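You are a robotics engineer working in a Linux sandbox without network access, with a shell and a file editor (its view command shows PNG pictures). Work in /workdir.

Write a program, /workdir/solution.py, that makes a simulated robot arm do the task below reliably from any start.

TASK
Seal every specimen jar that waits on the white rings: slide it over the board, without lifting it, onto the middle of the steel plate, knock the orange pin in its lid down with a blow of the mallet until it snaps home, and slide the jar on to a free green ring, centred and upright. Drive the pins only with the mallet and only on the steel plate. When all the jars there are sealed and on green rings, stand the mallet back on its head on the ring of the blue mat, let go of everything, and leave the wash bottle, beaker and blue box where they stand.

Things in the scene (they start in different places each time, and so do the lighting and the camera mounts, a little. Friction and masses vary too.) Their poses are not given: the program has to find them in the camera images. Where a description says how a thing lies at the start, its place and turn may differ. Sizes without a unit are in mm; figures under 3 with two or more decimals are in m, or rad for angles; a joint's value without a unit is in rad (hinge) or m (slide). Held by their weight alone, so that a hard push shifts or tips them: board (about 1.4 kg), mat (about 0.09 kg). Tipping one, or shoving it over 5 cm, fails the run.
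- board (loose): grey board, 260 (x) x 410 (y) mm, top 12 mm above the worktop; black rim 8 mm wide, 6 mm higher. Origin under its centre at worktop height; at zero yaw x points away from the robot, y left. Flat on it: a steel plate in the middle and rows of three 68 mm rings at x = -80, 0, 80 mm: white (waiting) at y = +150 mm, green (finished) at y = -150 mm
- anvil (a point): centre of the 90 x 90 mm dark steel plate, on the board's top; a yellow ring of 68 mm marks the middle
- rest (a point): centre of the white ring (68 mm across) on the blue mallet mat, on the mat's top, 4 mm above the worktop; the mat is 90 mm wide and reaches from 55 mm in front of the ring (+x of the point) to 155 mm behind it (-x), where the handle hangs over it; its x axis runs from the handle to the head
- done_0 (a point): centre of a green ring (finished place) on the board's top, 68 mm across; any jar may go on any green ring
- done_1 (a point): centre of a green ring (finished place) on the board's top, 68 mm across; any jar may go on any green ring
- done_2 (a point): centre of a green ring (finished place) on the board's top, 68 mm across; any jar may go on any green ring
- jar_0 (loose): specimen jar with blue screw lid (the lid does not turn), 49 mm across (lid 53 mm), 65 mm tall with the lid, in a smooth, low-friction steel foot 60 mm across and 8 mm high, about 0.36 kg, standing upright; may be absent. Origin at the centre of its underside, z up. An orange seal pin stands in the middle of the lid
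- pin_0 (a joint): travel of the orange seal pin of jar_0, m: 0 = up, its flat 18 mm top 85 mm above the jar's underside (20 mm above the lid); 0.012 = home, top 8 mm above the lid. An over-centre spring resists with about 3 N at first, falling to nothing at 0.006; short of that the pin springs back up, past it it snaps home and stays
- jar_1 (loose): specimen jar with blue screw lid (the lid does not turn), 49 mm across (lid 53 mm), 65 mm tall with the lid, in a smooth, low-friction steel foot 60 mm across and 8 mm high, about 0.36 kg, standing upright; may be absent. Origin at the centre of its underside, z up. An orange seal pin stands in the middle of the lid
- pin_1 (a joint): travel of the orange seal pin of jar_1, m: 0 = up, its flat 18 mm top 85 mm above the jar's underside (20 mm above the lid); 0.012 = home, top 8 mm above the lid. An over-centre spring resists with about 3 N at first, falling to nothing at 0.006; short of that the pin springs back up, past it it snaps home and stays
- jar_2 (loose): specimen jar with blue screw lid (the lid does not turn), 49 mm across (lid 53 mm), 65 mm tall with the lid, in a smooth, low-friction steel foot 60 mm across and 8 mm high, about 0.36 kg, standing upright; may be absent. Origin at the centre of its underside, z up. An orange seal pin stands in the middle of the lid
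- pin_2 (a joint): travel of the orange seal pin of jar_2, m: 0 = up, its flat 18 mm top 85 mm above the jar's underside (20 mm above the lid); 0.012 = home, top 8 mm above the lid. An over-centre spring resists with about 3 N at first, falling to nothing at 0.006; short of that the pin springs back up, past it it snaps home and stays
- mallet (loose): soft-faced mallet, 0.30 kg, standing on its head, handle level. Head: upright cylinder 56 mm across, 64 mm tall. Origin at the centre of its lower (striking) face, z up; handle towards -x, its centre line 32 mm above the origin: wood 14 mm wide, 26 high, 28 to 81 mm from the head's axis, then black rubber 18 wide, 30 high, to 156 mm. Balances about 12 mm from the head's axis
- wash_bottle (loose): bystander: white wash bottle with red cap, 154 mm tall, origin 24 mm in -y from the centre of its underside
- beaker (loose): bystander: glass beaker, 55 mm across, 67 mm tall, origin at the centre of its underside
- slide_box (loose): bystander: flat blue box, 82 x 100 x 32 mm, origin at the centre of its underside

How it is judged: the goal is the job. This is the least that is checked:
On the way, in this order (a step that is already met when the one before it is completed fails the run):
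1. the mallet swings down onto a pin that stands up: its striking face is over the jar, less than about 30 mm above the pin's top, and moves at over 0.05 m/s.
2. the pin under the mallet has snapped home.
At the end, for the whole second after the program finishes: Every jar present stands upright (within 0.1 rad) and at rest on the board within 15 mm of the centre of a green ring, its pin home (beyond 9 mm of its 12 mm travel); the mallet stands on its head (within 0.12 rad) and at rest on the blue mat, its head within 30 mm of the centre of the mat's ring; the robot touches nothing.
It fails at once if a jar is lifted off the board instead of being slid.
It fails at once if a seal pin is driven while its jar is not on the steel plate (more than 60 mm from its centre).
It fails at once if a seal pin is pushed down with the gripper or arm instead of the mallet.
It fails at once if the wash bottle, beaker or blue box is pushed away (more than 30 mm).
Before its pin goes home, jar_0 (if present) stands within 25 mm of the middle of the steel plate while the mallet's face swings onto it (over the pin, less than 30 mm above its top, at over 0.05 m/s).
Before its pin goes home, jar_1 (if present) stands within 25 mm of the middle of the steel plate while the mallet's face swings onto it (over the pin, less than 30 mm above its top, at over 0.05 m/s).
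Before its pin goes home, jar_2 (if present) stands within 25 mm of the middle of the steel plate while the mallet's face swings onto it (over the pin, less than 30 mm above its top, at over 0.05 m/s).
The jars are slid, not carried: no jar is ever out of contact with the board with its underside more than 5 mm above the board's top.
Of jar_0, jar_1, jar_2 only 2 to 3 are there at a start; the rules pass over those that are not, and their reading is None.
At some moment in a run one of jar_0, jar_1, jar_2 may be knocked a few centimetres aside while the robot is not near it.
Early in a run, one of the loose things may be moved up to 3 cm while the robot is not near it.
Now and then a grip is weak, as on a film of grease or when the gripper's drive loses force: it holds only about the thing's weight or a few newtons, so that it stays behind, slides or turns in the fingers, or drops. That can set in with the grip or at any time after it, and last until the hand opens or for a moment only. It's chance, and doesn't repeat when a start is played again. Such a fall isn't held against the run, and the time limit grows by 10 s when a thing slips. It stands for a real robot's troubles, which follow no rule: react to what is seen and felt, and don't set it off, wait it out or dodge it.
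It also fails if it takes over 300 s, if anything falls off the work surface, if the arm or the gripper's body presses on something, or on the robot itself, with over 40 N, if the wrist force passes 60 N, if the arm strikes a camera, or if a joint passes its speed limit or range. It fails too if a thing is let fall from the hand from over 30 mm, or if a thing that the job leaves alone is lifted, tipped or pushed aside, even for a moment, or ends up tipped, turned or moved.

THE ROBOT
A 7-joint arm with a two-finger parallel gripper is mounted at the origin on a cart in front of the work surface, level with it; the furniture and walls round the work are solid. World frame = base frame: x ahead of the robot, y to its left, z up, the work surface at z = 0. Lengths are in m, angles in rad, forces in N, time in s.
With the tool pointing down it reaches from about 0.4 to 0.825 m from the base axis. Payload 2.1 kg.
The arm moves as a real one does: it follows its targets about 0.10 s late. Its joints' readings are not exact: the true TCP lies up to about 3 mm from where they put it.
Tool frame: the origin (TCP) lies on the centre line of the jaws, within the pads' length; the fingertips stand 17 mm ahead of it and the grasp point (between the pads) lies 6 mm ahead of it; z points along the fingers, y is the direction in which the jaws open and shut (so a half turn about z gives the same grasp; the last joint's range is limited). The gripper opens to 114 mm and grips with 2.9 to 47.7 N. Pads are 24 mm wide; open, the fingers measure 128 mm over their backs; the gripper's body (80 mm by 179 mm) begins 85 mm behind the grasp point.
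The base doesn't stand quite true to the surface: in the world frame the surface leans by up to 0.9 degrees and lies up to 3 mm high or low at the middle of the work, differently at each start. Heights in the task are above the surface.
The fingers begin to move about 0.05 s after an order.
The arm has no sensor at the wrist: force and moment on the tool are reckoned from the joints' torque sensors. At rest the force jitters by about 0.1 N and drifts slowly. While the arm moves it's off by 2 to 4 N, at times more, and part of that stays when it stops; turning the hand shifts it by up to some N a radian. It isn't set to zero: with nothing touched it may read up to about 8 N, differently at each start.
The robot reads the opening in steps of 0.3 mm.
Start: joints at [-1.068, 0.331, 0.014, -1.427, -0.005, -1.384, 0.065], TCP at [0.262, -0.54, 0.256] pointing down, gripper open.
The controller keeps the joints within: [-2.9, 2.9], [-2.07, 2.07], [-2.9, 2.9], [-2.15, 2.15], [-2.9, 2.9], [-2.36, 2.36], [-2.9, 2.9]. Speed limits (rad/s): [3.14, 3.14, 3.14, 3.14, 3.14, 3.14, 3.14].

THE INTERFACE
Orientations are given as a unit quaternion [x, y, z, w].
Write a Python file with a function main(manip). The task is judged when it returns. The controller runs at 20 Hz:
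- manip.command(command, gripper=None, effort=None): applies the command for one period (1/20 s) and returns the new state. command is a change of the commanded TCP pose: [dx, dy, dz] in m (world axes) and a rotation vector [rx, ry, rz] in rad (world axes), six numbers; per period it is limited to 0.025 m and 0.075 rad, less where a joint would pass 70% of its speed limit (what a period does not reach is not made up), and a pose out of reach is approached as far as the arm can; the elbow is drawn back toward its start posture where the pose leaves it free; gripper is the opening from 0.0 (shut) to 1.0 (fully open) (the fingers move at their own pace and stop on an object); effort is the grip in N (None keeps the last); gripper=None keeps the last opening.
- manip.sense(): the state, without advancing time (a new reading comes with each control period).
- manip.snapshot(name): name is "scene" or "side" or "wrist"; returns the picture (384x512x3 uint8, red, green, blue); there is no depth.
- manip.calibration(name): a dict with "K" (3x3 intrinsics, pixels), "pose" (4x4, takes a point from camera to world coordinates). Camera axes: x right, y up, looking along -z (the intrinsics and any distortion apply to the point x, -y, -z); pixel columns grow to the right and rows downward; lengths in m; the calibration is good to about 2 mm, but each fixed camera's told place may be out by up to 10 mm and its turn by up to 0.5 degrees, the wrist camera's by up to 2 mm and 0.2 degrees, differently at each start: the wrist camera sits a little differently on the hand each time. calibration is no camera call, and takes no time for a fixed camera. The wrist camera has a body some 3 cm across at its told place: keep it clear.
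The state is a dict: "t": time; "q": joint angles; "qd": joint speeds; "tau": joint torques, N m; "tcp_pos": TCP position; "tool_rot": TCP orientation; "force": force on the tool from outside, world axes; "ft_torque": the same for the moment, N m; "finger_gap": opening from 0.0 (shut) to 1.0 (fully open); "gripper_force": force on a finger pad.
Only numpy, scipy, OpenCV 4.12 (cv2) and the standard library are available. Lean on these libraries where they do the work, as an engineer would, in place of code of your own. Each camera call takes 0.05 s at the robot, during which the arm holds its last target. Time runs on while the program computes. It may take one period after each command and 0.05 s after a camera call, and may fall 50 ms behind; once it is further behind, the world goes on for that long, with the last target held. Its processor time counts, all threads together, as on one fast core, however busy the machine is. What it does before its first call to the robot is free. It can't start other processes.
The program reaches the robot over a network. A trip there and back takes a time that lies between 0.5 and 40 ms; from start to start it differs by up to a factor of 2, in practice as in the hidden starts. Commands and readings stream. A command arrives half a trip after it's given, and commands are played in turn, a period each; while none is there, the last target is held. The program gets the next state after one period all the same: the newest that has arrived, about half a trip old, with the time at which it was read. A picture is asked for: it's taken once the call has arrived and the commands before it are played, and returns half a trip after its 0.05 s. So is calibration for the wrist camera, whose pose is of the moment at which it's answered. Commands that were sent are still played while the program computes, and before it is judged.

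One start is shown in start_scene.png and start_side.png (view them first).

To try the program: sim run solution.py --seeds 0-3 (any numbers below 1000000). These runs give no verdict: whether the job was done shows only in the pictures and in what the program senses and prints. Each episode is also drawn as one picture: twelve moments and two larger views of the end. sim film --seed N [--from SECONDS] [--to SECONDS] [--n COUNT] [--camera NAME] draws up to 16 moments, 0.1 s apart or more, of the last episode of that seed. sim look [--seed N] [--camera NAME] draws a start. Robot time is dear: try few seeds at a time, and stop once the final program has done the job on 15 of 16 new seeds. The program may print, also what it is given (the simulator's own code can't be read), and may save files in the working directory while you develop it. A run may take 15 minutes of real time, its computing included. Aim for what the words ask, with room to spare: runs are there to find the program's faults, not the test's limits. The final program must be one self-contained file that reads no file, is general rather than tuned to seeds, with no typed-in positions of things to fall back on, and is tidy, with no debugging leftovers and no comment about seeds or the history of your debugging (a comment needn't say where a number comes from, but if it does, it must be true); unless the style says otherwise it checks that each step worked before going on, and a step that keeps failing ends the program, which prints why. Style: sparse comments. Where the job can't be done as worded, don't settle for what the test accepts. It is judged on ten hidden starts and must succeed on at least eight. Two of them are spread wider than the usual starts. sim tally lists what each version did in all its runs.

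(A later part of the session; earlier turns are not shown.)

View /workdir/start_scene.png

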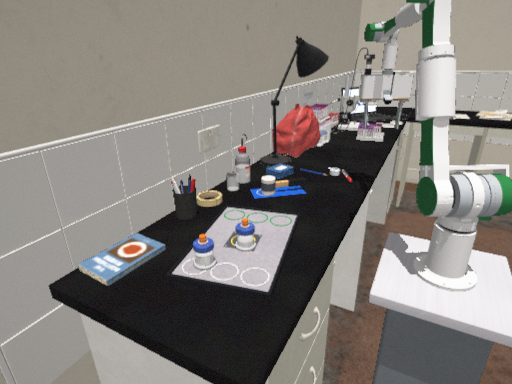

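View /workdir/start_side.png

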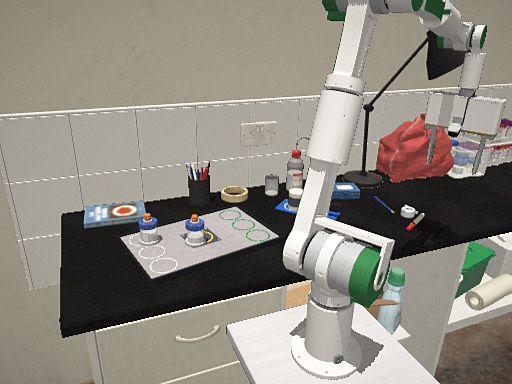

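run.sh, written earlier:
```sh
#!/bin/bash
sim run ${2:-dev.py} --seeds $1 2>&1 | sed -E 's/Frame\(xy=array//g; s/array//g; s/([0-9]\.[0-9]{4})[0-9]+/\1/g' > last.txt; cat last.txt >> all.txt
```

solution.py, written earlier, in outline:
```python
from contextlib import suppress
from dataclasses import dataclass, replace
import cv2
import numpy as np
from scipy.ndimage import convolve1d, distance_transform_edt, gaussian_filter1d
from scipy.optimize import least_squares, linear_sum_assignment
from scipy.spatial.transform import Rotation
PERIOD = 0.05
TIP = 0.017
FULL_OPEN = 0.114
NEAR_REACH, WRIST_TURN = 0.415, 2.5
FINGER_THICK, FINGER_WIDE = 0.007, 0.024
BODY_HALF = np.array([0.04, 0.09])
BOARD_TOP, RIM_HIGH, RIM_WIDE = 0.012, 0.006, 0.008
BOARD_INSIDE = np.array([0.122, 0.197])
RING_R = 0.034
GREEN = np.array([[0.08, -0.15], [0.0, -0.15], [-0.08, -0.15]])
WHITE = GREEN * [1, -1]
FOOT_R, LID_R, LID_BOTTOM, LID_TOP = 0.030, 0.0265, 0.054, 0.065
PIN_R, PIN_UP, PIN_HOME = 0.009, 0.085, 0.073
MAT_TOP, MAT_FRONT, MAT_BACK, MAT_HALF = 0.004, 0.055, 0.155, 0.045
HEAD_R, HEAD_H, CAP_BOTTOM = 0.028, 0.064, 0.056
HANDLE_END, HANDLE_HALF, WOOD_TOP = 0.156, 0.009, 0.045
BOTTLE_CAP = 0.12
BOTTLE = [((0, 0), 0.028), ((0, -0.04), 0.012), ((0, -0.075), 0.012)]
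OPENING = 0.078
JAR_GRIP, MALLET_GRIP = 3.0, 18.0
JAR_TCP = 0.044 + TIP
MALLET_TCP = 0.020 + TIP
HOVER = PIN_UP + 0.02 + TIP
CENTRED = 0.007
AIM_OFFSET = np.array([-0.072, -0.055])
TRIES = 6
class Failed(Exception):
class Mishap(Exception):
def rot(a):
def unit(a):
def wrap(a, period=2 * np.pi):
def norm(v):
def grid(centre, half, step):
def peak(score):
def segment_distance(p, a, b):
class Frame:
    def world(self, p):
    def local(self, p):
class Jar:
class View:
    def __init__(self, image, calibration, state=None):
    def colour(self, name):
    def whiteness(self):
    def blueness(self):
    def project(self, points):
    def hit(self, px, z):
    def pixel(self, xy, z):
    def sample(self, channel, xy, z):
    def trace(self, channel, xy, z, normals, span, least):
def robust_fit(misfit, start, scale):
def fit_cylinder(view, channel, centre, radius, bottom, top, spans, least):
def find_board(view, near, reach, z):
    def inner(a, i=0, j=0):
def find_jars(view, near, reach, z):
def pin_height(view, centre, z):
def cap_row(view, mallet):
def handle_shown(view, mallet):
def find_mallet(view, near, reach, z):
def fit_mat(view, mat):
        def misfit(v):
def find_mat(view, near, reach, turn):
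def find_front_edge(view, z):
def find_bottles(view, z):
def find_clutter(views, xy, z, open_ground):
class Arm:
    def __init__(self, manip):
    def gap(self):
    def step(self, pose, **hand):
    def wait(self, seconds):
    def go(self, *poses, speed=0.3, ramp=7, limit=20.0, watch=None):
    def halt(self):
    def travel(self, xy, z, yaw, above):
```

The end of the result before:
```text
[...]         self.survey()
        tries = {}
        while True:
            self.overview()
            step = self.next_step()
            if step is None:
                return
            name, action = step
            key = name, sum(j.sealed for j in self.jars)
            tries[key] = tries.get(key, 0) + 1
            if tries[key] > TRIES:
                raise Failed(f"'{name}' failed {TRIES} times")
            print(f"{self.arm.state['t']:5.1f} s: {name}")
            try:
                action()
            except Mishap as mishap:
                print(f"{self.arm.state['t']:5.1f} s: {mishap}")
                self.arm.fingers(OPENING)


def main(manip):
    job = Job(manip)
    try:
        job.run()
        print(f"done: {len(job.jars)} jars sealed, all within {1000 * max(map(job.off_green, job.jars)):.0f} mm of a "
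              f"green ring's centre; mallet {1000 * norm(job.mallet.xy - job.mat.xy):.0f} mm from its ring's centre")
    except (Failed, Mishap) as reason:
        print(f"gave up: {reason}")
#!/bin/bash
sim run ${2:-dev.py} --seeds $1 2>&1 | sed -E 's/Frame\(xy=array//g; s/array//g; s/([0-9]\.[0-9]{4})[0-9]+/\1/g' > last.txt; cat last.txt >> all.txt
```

```bash
cd /workdir && sed -n 345,668p solution.py
```

```bash
cd /workdir && md5sum solution.py && ./run.sh 301 solution.py; cat last.txt; cat inj1.py; cat mk.py
```

```text
        kernel = (np.abs(out) < 0.012) * -np.sign(out) / (np.abs(out) < 0.012).sum()
        score = cv2.filter2D(image, -1, kernel) - penalty
        matches.append((score.max(), Frame(xy[peak(score)], near.z, wrap(yaw))))
    score, rough = max(matches, key=lambda m: m[0])
    return fit_mat(view, rough) if score > 0.15 else None


def find_front_edge(view, z):
    """x at which the black worktop ends towards the robot."""
    xy = grid(view.eye[:2], 0.36, 0.005)
    grey, seen = view.sample(view.rgb.max(2), xy, z), view.sample(view.free, xy, z) > 0.99
    rows = np.flatnonzero((seen.sum(1) > 30) & (xy[:, 0, 0] < NEAR_REACH))
    darkest = np.array([np.percentile(grey[i, seen[i]], 20) for i in rows])
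    return xy[rows[np.argmax(darkest < (darkest[0] + darkest.min()) / 2)], 0, 0]


def find_bottles(view, z):
    """Axes of whatever looks like the wash bottle's red cap."""
    xy = grid(view.eye[:2], 0.45, 0.002)
    red = view.sample(view.colour("red"), xy, z + BOTTLE_CAP) > 0.3
    red = cv2.morphologyEx(red.astype(np.uint8), cv2.MORPH_CLOSE, np.ones((7, 7)))
    core = cv2.erode(red, (norm(grid(0, 0.012, 0.002)) < 0.0115).astype(np.uint8))
    count, labels = cv2.connectedComponents(core)
    return [xy[labels == i].mean(0) for i in range(1, count)]


def find_clutter(views, xy, z, open_ground):
    """Cells of `open_ground` that some view covers and none shows as bare black worktop."""
    covered, bare = np.zeros((2, *open_ground.shape), bool)
    for view in views:
        seen = open_ground & (view.sample(view.free, xy, z) > 0.99)
        r, g = (view.sample(cv2.GaussianBlur(view.rgb[..., i], (0, 0), 1.5), xy, z) for i in (0, 1))
        covered |= seen
        bare |= seen & (g < 1.5 * np.percentile(g[seen], 40) + 22) & (g - r < 14)
    solid = cv2.morphologyEx((covered & ~bare).astype(np.uint8), cv2.MORPH_OPEN, np.ones((2, 2)))
    _, labels, stats, _ = cv2.connectedComponentsWithStats(solid)
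    return (solid > 0) & (stats[labels, cv2.CC_STAT_AREA] >= 20)


# ---------------------------------------------------------------- motion

class Arm:
    """Moves the tool, pointing down, through poses (x, y, z, yaw)."""

    def __init__(self, manip):
        self.manip = manip
        self.state = manip.sense()
        ahead = Rotation.from_quat(self.state["tool_rot"]).apply([1, 0, 0])
        self.pose = np.r_[self.state["tcp_pos"], np.arctan2(ahead[1], ahead[0])]

    @property
    def gap(self):
        return self.state["finger_gap"] * FULL_OPEN

    def step(self, pose, **hand):
        d = pose - self.pose
        self.state = self.manip.command(np.r_[d[:3], 0, 0, d[3]], **hand)
        self.pose = np.array(pose, float)

    def wait(self, seconds):
        for _ in range(round(seconds / PERIOD)):
            self.step(self.pose)

    def go(self, *poses, speed=0.3, ramp=7, limit=20.0, watch=None):
        """Run through the poses; halts if the force changes by `limit` or `watch` raises."""
        corners = np.array([self.pose, *poses], float)
        legs = np.diff(corners, axis=0)
        times = np.r_[0, np.cumsum(np.maximum(norm(legs[:, :3]) / speed, np.abs(legs[:, 3]) / 0.9) + 1e-6)]
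        ticks = np.arange(1 - ramp // 2, times[-1] / PERIOD + ramp // 2 + 1) * PERIOD
        track = np.stack([np.interp(ticks, times, c) for c in corners.T], 1)
        window = np.hanning(ramp + 2)[1:-1]
        rest = np.array(self.state["force"])
        for pose in convolve1d(track, window / window.sum(), axis=0, mode="nearest"):
            self.step(pose)
            try:
                if norm(self.state["force"] - rest) > limit:
                    raise Mishap("the hand met something on its way")
                if watch:
                    watch()
            except Mishap:
                self.halt()
                raise

    def halt(self):
        """Take back the part of the motion that the arm hasn't made yet."""
        d = np.r_[self.state["tcp_pos"] - self.pose[:3], 0]
        self.step(self.pose + d * min(1, 0.02 / (norm(d) + 1e-9)))

    def travel(self, xy, z, yaw, above):
        """Go to a pose, moving sideways no lower than `above`."""
        goal = [*xy, z, yaw]
        if self.pose[2] < above - 0.005:
            self.go([*self.pose[:2], above + 0.015, self.pose[3]], goal, limit=30.0)
        else:
            self.go(goal, limit=30.0)
        self.settle()

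    def settle(self):
        """Come to rest, and make up for what the controller left out of the motion."""
        for _ in range(5):
            self.wait(0.25)
            wanted = Rotation.from_euler("xz", [np.pi, self.pose[3]])
            turn = (wanted * Rotation.from_quat(self.state["tool_rot"]).inv()).as_rotvec()
            shift = self.pose[:3] - self.state["tcp_pos"]
            if norm(shift) < 0.008 and norm(turn) < 0.02:
                # Most of a small error is joint friction, which the arm works off by itself.
                self.state = self.manip.command(0.3 * np.r_[shift, turn])
                return self.wait(0.1)
            n = 4 + int(max(norm(shift) / 0.005, norm(turn) / 0.02))
            for _ in range(n):
                self.state = self.manip.command(0.8 * np.r_[shift, turn] / n)
        raise Failed(f"the arm can't reach {self.pose.round(3)}")

    def arrive(self):
        self.wait(0.1)
        if norm(self.pose[:3] - self.state["tcp_pos"]) > 0.008:
            self.settle()

    def press_on(self, direction, watch):
        """Lean into a drag that holds the arm short of its pose, then ease off."""
        goal = self.pose
        for _ in range(20):
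            if (goal[:2] - self.state["tcp_pos"][:2]) @ direction < 0.001:
                break
            self.step(self.pose + np.r_[0.0005 * direction, 0, 0])
            watch()
        self.step(goal)
        self.wait(0.1)

    def touch(self, lowest):
        """Sink until something carries the hand; returns the TCP's height there, or None."""
        rest = self.state["force"][2]
        while self.pose[2] > lowest:
            before = self.state["tcp_pos"][2]
            self.step(self.pose - [0, 0, 0.0012, 0])
            load, z = self.state["force"][2] - rest, self.state["tcp_pos"][2]
            if load > 15 or (load > 6 and before - z < 0.0004):
                self.step(np.r_[self.pose[:2], z, self.pose[3]])
                return z
        return None

    def fingers(self, gap, effort=None, wait=True):
        self.step(self.pose, gripper=gap / FULL_OPEN, effort=effort)
        gaps = []
        while wait and len(gaps) < 40 and (len(gaps) < 5 or np.ptp(gaps[-3:]) > 0.0004):
            self.step(self.pose)
            gaps.append(self.gap)

    def look(self):
        image = self.manip.snapshot("wrist")
        return View(image, self.manip.calibration("wrist"), self.state)


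def route(start, goal, vias, trouble):
    """Cheapest way by one of `vias` or straight; `trouble` rates points (way, point, xy) along the ways."""
    vias = np.vstack([(start + goal) / 2, vias[norm(vias - goal) > 0.02]])[:, None]
    u = np.linspace(0, 1, 16)[:, None]
    points = np.concatenate([start + (vias - start) * u, vias + (goal - vias) * u], 1)
    pieces = norm(np.diff(points, axis=1))
    cost = (pieces * (1 + trouble(points)[:, 1:])).sum(1)
    best = cost.argmin()
    return vias[best, 0], cost[best], points[best]


def box_distance(p, centre, yaw, half, beside=0.0):
    """Distance from p to boxes of half size `half` that lie `beside` either side of the tool's axis."""
    along, across = ((p - centre) * unit(yaw)).sum(-1), ((p - centre) * unit(yaw + np.pi / 2)).sum(-1)
    out = np.stack([np.abs(along), np.abs(np.abs(across) - beside)], -1) - half
    return norm(np.maximum(out, 0)) + np.minimum(out.max(-1), 0)


def finger_clearance(centre, yaw, others):
    """Least gap between the open fingers around `centre` and other jars' lids."""
    half = np.array([FINGER_WIDE, FINGER_THICK]) / 2
    return box_distance(np.array(others), centre, yaw, half, (OPENING + FINGER_THICK) / 2).min() - LID_R


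class Clutter:
    """Distances to whatever stands on the worktop besides the board, the mat and the mallet."""
    STEP = 0.005

    def __init__(self, views, board, mat, mallet, front_edge):
        xy = grid((board.xy + mat.xy) / 2, 0.4, self.STEP)
        open_ground = ((xy[..., 0] > front_edge + 0.015)
                       & (box_distance(xy, board.xy, board.yaw, BOARD_INSIDE) > RIM_WIDE + 0.012)
                       & (segment_distance(xy, mallet.xy, mallet.world((-HANDLE_END - 0.02, 0))) > 0.025)
                       & (norm(xy - mallet.xy) > HEAD_R + 0.025))
        middle, half = mat.world(((MAT_FRONT - MAT_BACK) / 2, 0)), ((MAT_FRONT + MAT_BACK) / 2, MAT_HALF)
        open_ground &= box_distance(xy, middle, mat.yaw, half) > 0.01
        taken = find_clutter(views, xy, board.z - BOARD_TOP, open_ground)
        self.corner = xy[0, 0]
        self.room = distance_transform_edt(~taken) * self.STEP if taken.any() else np.ones(taken.shape)

    def distance(self, xy):
        cell = np.clip(np.round((xy - self.corner) / self.STEP).astype(int), 0, len(self.room) - 1)
        return self.room[cell[..., 0], cell[..., 1]] - self.STEP


# ---------------------------------------------------------------- the job

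class Job:
    def __init__(self, manip):
        self.arm = Arm(manip)
        self.board = self.mat = self.mallet = self.front_edge = None
        self.board_view = self.pins = self.clutter = None
        self.jars, self.bottles = [], []
        self.mallet_home = False
        # Set at each grip of the mallet: how it sits in the hand, and how it looked then.
        self.twist = self.face = self.gripped = None
        self.hand_view = self.row = self.shown = self.checked = None

    @property
    def hover(self):
        return self.board.z + HOVER

    def survey(self):
        """Find the board, mallet and mat from high over the middle of the arm's reach."""
        for y in (-0.05, -0.2, 0.1):
            self.arm.travel((0.52, y), 0.42, 0.0, 0.2)
            view = self.arm.look()
            self.board = self.board or find_board(view, view.eye[:2], 0.3, BOARD_TOP)
            if self.board and not self.mat:
                z = self.board.z - BOARD_TOP + MAT_TOP
                self.mallet = find_mallet(view, view.eye[:2], 0.5, z)
                self.mat = self.mallet and find_mat(view, self.mallet, 0.07, np.pi)
            if self.mat:
                self.mallet_home = True
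                self.front_edge = find_front_edge(view, self.board.z - BOARD_TOP)
                self.bottles = find_bottles(view, self.board.z - BOARD_TOP)
                return
        raise Failed("can't find the " + ("mallet on its mat" if self.board else "board"))

    def overview(self):
        """Look at the whole board and update it and the jars."""
        for back, z in ((-0.065, 0.29), (-0.09, 0.38), (-0.03, 0.38)):
            self.arm.travel(self.board.world((back, 0)), self.board.z + z, self.board.yaw, self.hover)
            view = self.arm.look()
            board = find_board(view, self.board.xy, 0.06, self.board.z)
            if board is None:
                continue
            self.board = board
            seen = [p for p in find_jars(view, board.xy, 0.24, board.z)
                    if (np.abs(board.local(p)) < BOARD_INSIDE).all()]
            if not max(2, len(self.jars)) <= len(seen) <= 3:
                continue
            known = np.reshape([j.xy for j in self.jars], (-1, 1, 2))
            rows, columns = linear_sum_assignment(np.sqrt(norm(known - np.array(seen))))
            for row, column in zip(rows, columns):
                self.jars[row].xy = seen[column]
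            self.jars += [Jar(p) for i, p in enumerate(seen) if i not in columns]
            self.board_view, self.pins = view, self.glance()
            return
        raise Failed("can't see the board with every jar standing on it")

    def glance(self):
        """Rough places of the pins, from the fixed camera."""
        view = View(self.arm.manip.snapshot("scene"), self.arm.manip.calibration("scene"))
        _, _, stats, centres = cv2.connectedComponentsWithStats((view.colour("orange") > 0.45).astype(np.uint8))
        pins = view.hit(centres[1:][stats[1:, cv2.CC_STAT_AREA] >= 8], self.board.z + PIN_HOME)
        return pins[self.off_board(pins) < 0.02]

    def jar_knocked(self):
        apart = norm(self.glance()[:, None] - self.pins)
        return apart.size > 0 and min(apart.min(0).max(), apart.min(1).max()) > 0.015

    def inspect(self, view, jar):
        """Update a jar's place and the state of its pin from a close view; False if it isn't there."""
        seen = find_jars(view, jar.xy, 0.045, self.board.z)
        if not seen:
            return False
        jar.xy = min(seen, key=lambda p: norm(p - jar.xy))
        height = pin_height(view, jar.xy, self.board.z)
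        if height is None:
            return False
        if abs(height - (PIN_UP + PIN_HOME) / 2) > 0.0015:
            jar.sealed = height < (PIN_UP + PIN_HOME) / 2
        return True

    def others(self, jar):
        return [j.xy for j in self.jars if j is not jar]

    def body_clearance(self, centres, yaws):
        """Least gap between the gripper's body and the wash bottle."""
        gaps = [box_distance(axis + offset, centres, yaws, BODY_HALF) - radius
                for axis in self.bottles for offset, radius in BOTTLE]
        return np.min(gaps, 0) if gaps else 1.0

    def jar_route(self, jar, goal):
        def trouble(points):
            close = [2 * FOOT_R + 0.02 - norm(points - p) for p in self.others(jar)]
            close.append((np.abs(self.board.local(points)) + FOOT_R + 0.01 - BOARD_INSIDE).max(-1))
            return ((np.maximum(close, 0) / 0.008) ** 3).sum(0)

        vias = grid(0, 0.165, 0.015).reshape(-1, 2)
        return route(jar.xy, goal, self.board.world(vias[np.abs(vias[:, 0]) < 0.095]), trouble)

    def slide(self, jar, goal):
        arm, others, sealed = self.arm, self.others(jar), jar.sealed
        heading = np.arctan2(*(goal - jar.xy)[::-1])

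        def awkwardness(yaw):
            # Jaws along the way push the jar with a pad's face instead of dragging it by friction.
            room = min(finger_clearance(p, yaw, others) for p in (jar.xy, goal))
            body = min(self.body_clearance(p, yaw) for p in (jar.xy, goal))
            return (abs(wrap(yaw + np.pi / 2 - heading, np.pi)) * min(1, norm(goal - jar.xy) / 0.04)
                    + 0.3 * abs(yaw - self.board.yaw) + 200 * max(0, 0.012 - room) + 50 * max(0, 0.01 - body))

        yaw = min(self.board.yaw + np.linspace(-1.5, 1.5, 31), key=awkwardness)
        arm.fingers(OPENING, wait=False)
        arm.travel(jar.xy, self.hover, yaw, self.hover)
        before = jar.xy
        if not self.inspect(arm.look(), jar) or jar.sealed != sealed or norm(jar.xy - before) > 0.012:
            raise Mishap("the jar isn't as it was last seen")
        if norm(goal - before) < 0.02:
            goal = goal + jar.xy - before
        z = self.board.z + JAR_TCP
        arm.go([*jar.xy, self.hover - 0.01, yaw], [*jar.xy, z, yaw], speed=0.12, limit=12.0)
        arm.fingers(0, JAR_GRIP)

        def holding():
            if abs(arm.gap - 2 * LID_R) > 0.008:
                raise Mishap("the jar isn't between the fingers")

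        holding()
```

```text
dc07911f270112a5a8d218ee2ca9247c  solution.py
seed 301: ran (122.98 s, 1.79 s of it while the program computed)
  peaks (forces smoothed over 0.04 s; joint_speed as a share of its limit): {'wrist_N': 8.36, 'joint_speed': 0.32}
  printed:
      4.4 s: slide to the plate
     12.4 s: strike
     35.0 s: slide to a green ring
     43.2 s: slide to the plate
     51.4 s: strike
     74.1 s: slide to a green ring
     82.0 s: slide to the plate
     90.8 s: strike
    113.5 s: slide to a green ring
    done: 3 jars sealed, all within 4 mm of a green ring's centre; mallet 1 mm from its ring's centre
seed 301 drawn, picture: /workdir/pics/film_56_301.png
1 run

TRIES=12
_Rec=Rec; _job={}
_ji=Job.__init__
def _init(self,m): _ji(self,m); _job['j']=self
Job.__init__=_init
class Rec(_Rec):
    plan=PLAN; left=0; armed=True
    def command(s,c,gripper=None,effort=None):
        j=_job.get('j'); st=s.last
        if gripper is not None and gripper>0: s.left=0; s.armed=True
        if s.left:
            s.left-=1
            if s.left==0: gripper,effort=0,18.0
        elif s.armed and s.plan and st['gripper_force']>10 and abs(st['finger_gap']*114-56)<2 and gripper is None:
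            p=st['tcp_pos']; ob=j.off_board(p[:2]); h=p[2]-j.board.z-MALLET_TCP; d=norm(p[:2]-j.board.xy); k=s.plan[0]
            aloft=h>0.012
            if (k[0]=='rim' and aloft and abs(c[1])>.001 and abs(ob-k[1])<.006 and (k[2]>0)==(c[1]>0)) or (k[0]=='h' and h>k[1]) or (k[0]=='d' and d<k[1] and h>k[2]) or (k[0]=='down' and d>.08 and c[2]<-.003 and k[1]-.01<h<k[1]):
                print('INJECT',k,round(st['t'],1)); s.plan.pop(0); s.left=5; s.armed=False; gripper=57.2/114
        return _Rec.command(s,c,gripper,effort)
# builds dev.py = solution.py + recorder (+ optional fault injection file)
import sys
src=open('solution.py').read()
src+='''

import pickle, time, traceback
_main=main
class Rec:
    def __init__(s,m): s.m=m; s.states=[]; s.pics=[]; s.cmd=np.zeros(6); s.last=m.sense()
    def sense(s): return s.m.sense()
    def command(s,c,gripper=None,effort=None):
        s.cmd=s.cmd+c; s.last=s.m.command(c,gripper,effort); s.states.append((s.cmd,s.last)); return s.last
    def snapshot(s,n):
        im=s.m.snapshot(n); s.pics.append([n,im,None,s.last]); return im
    def calibration(s,n):
        c=s.m.calibration(n); s.pics[-1][2]=c; return c
def main(m):
    np.set_printoptions(suppress=True,legacy='1.25',precision=4)
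    r=Rec(m)
    try: _main(r)
    except Exception: print(traceback.format_exc())
    k='%06d'%int(abs(m.calibration('scene')['pose'][0][3])*1e6); print('log',k)
    r.pics=[p for i,p in enumerate(r.pics) if p[0]=='wrist' and (p[2] is not None or i%6==0)][:110]
    pickle.dump((r.states,r.pics),open('d/r_%s.pkl'%k,'wb'))
'''
for f in sys.argv[1:]: src+=open(f).read()
open('dev.py','w').write(src)
```

```bash
cd /workdir && cat > inj2.py <<'EOF'

_Rec=Rec; _job={}
_ji=Job.__init__
def _init(self,m): _ji(self,m); _job['j']=self
Job.__init__=_init
class Rec(_Rec):
    # (kind, periods): slip with the pad force hidden from the program
    plan=[('behind',999),('carry',3),('carry',999)]; left=0; armed=True; hide=False
    def command(s,c,gripper=None,effort=None):
        j=_job.get('j'); st=s.last
        if gripper is not None and gripper>0: s.left=0; s.armed=True; s.hide=False
        if s.left:
            s.left-=1
            if s.left==0: gripper,effort=0,18.0
        elif s.armed and s.plan and st['gripper_force']>15 and abs(st['finger_gap']*114-56)<2 and gripper is None:
            p=st['tcp_pos']; h=p[2]-j.board.z-MALLET_TCP; k=s.plan[0]
            if (k[0]=='behind' and c[2]>0.0002) or (k[0]=='carry' and h>0.012 and abs(c[1])>.003):
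                print('INJECT',k,round(st['t'],1)); s.plan.pop(0); s.left=k[1]; s.armed=False; s.hide=True; gripper=57.2/114
        out=_Rec.command(s,c,gripper,effort)
        if s.hide: out=dict(out,gripper_force=18.0)
        return out
EOF
python3 mk.py inj2.py && ./run.sh 304-305; cat last.txt
```

View /workdir/pics/film_56_301.png

```text
seed 304: ran (110.99 s, 1.84 s of it while the program computed)
  peaks (forces smoothed over 0.04 s; joint_speed as a share of its limit): {'wrist_N': 15.03, 'joint_speed': 0.32}
  printed:
      4.4 s: slide to the plate
     11.4 s: strike
    INJECT ('behind', 999) 15.8
     18.6 s: the mallet slid in the fingers
     21.3 s: strike
    INJECT ('carry', 3) 26.5
     27.6 s: the mallet slid in the fingers
     30.1 s: strike
    INJECT ('carry', 999) 35.4
     37.9 s: the mallet slid in the fingers
     40.6 s: strike
     63.4 s: slide to a green ring
     71.5 s: slide to the plate
     78.9 s: strike
    101.8 s: slide to a green ring
    done: 2 jars sealed, all within 4 mm of a green ring's centre; mallet 0 mm from its ring's centre
    log 098073
seed 305: ran (107.73 s, 1.73 s of it while the program computed)
  peaks (forces smoothed over 0.04 s; joint_speed as a share of its limit): {'wrist_N': 15.96, 'joint_speed': 0.39}
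  printed:
      4.4 s: slide to the plate
     10.4 s: strike
    INJECT ('behind', 999) 15.0
     19.4 s: the mallet slid in the fingers
     21.8 s: return the mallet
    INJECT ('carry', 3) 27.5
     35.0 s: slide to the plate
     42.8 s: strike
     52.7 s: the mallet slid in the fingers
     55.5 s: strike
     65.4 s: the mallet slid in the fingers
     68.1 s: strike
     78.0 s: the mallet slid in the fingers
     80.8 s: strike
     90.7 s: the mallet slid in the fingers
     93.5 s: strike
    103.4 s: the mallet slid in the fingers
    gave up: 'strike' failed 6 times
    log 085607
seed 304 drawn, picture: /workdir/pics/film_58_304.png
seed 305 drawn, picture: /workdir/pics/film_58_305.png
2 run
```

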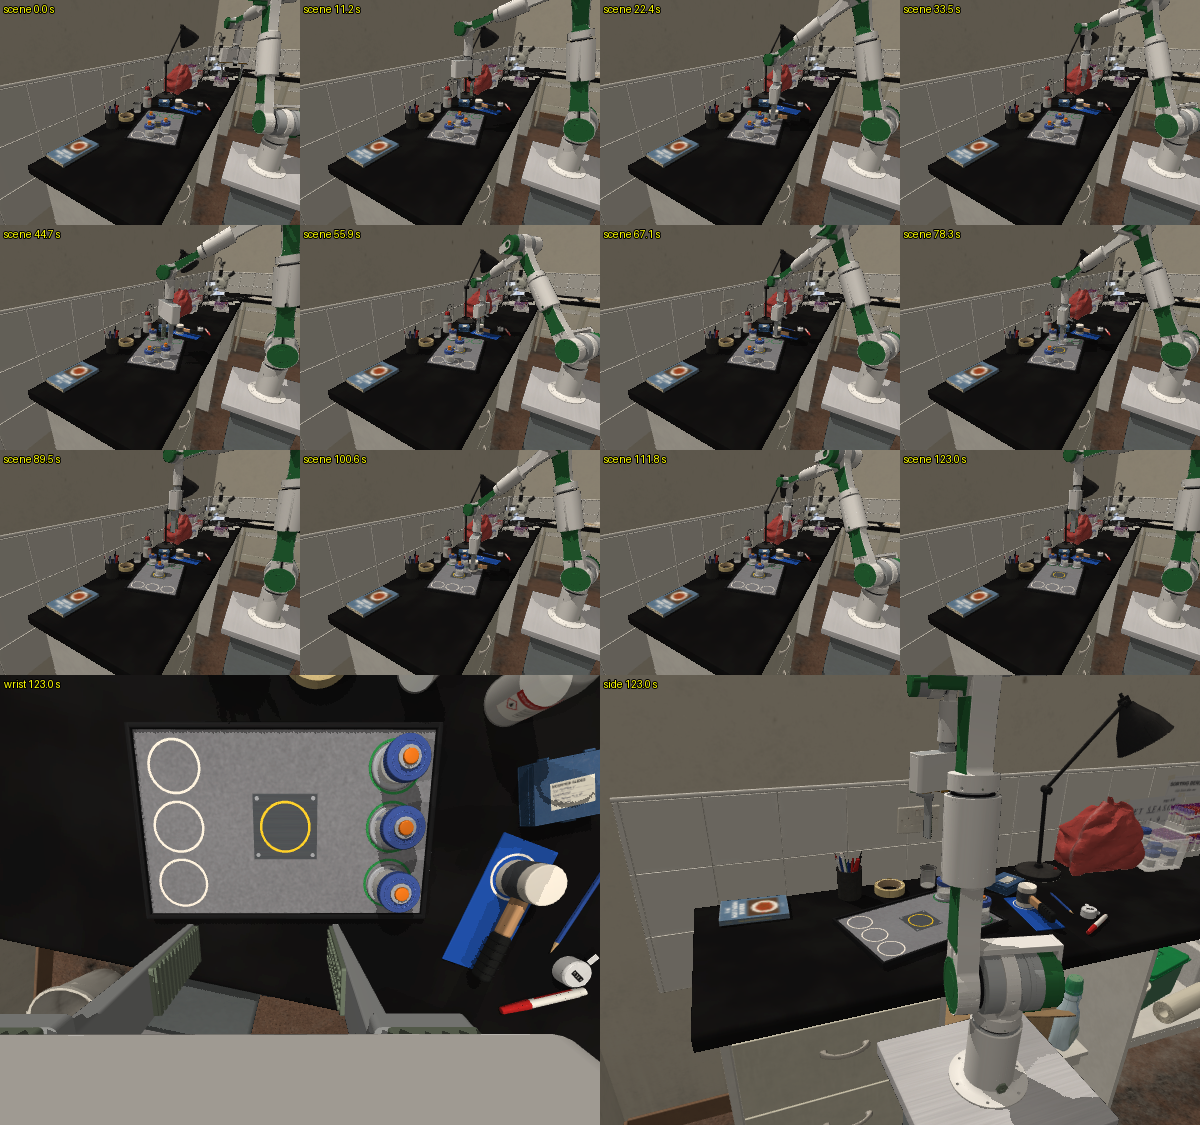

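```bash
cd /workdir && cat t14.py; cat show.py; python3 show.py 085607 44 54 12
```

View /workdir/m.png

```text
from solution import *
import pickle,glob
ims=[]
for f in sorted(glob.glob('d/r_*.pkl')):
    S,P=pickle.load(open(f,'rb')); ref=None
    if len(P)<6: continue
    v0=View(*P[0][1:]); views=[View(*P[3][1:]),View(*P[4][1:])]
    b=find_board(views[0],views[0].eye[:2],.2,.012); z=b.z-.012
    m=find_mallet(views[1],views[1].eye[:2],.15,z+.004); mat=find_mat(views[1],m,.07,np.pi)
    c=Clutter(views,b,mat,m,.285); xy=grid((0.55,-0.3),.3,.0016); vv=views[1]
    o=np.dstack([vv.sample(vv.rgb[...,i],xy,z) for i in (2,1,0)]).astype(np.uint8); o[c.distance(xy)<0,2]=255; ims.append(o[::-1,::-1])
    for n,im,cal,s in P:
        if s['gripper_force']<8: ref=None; continue
        if ref is None:
            if cal is None: continue
            ref=View(im,cal,s); a=Rotation.from_quat(s['tool_rot']).apply([1,0,0]); g=Frame(ref.tcp[:2],ref.tcp[2]-MALLET_TCP,np.arctan2(a[1],a[0])); r0=cap_row(ref,g); h0=handle_shown(ref,g)
            print('\n',f[4:10],'%.1f [%.1f %.0f]'%(s['t'],r0,h0*1e3),end=': '); continue
        ref.rgb=im.astype(np.float32)
        print('%.0f/%.0f'%(cap_row(ref,g)-r0,1e3*(handle_shown(ref,g)-h0)),end=' ')
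while len(ims)%5: ims.append(ims[0]*0)
cv2.imwrite('m.png',np.vstack([np.hstack(ims[i:i+5]) for i in range(0,len(ims),5)]))
import pickle,sys,cv2,numpy as np
S,P=pickle.load(open('d/r_%s.pkl'%sys.argv[1],'rb'))
t0,t1=float(sys.argv[2]),float(sys.argv[3]); n=int(sys.argv[4]) if len(sys.argv)>4 else 3
ims=[]
for nm,im,cal,s in P:
    if t0<=s['t']<=t1:
        o=im[:320,:,::-1].copy(); cv2.putText(o,'%.1f'%s['t'],(5,15),0,.5,(0,255,255)); ims.append(o)
while len(ims)%n: ims.append(ims[0]*0)
o=np.vstack([np.hstack(ims[i:i+n]) for i in range(0,len(ims),n)])
f=min(1.8,1900/o.shape[1]); cv2.imwrite('m.png',cv2.resize(o,None,fx=f,fy=f))
```

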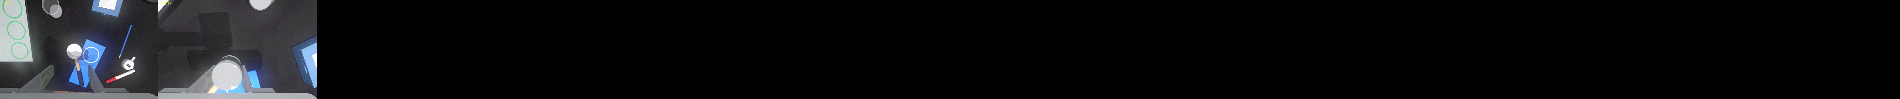

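```bash
cd /workdir && python3 show.py 085607 12 60 4; cat > t15.py <<'EOF'
from solution import *
import pickle,sys
for k in sys.argv[1:]:
    S,P=pickle.load(open('d/r_%s.pkl'%k,'rb')); ref=None
    for n,im,cal,s in P:
        if cal is not None and s['gripper_force']<8: ref=None; continue
        if ref is None:
            if cal is None: continue
            ref=View(im,cal,s); a=Rotation.from_quat(s['tool_rot']).apply([1,0,0]); g=Frame(ref.tcp[:2],ref.tcp[2]-MALLET_TCP,np.arctan2(a[1],a[0])); r0=cap_row(ref,g); h0=handle_shown(ref,g)
            print('\n',k,'%.1f [%.1f %.0f]'%(s['t'],r0,h0*1e3),end=': '); continue
        ref.rgb=im.astype(np.float32)
        print('%.1fs %.0f/%.0f'%(s['t'],cap_row(ref,g)-r0,1e3*(handle_shown(ref,g)-h0)),end='  ')
EOF
python3 t15.py 085607 098073
```

View /workdir/m.png

```text

 085607 15.0 [197.7 4]: 16.2s 1/-4  
 085607 26.7 [197.3 6]: 27.7s nan/4  28.9s nan/-6  
 085607 48.0 [197.0 0]: 
 085607 60.7 [196.9 0]: 
 085607 73.3 [197.9 0]: 
 085607 86.0 [197.8 0]: 
 085607 98.7 [197.8 0]: 
 098073 15.8 [199.9 1]: 
 098073 25.7 [199.7 1]: 
 098073 34.6 [199.8 1]: 35.4s 0/-0  
 098073 45.0 [199.2 1]: 46.6s 0/0  47.8s 0/0  50.4s 0/0  50.4s 0/0  54.5s 0/0  55.8s 0/0  57.0s 0/0  
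 098073 83.3 [200.6 1]: 84.1s 0/0  85.3s 0/-0  86.5s 0/-1  88.9s 0/-1  92.9s 0/-1  93.2s 0/-1  94.4s 0/-0  95.6s 0/0
```

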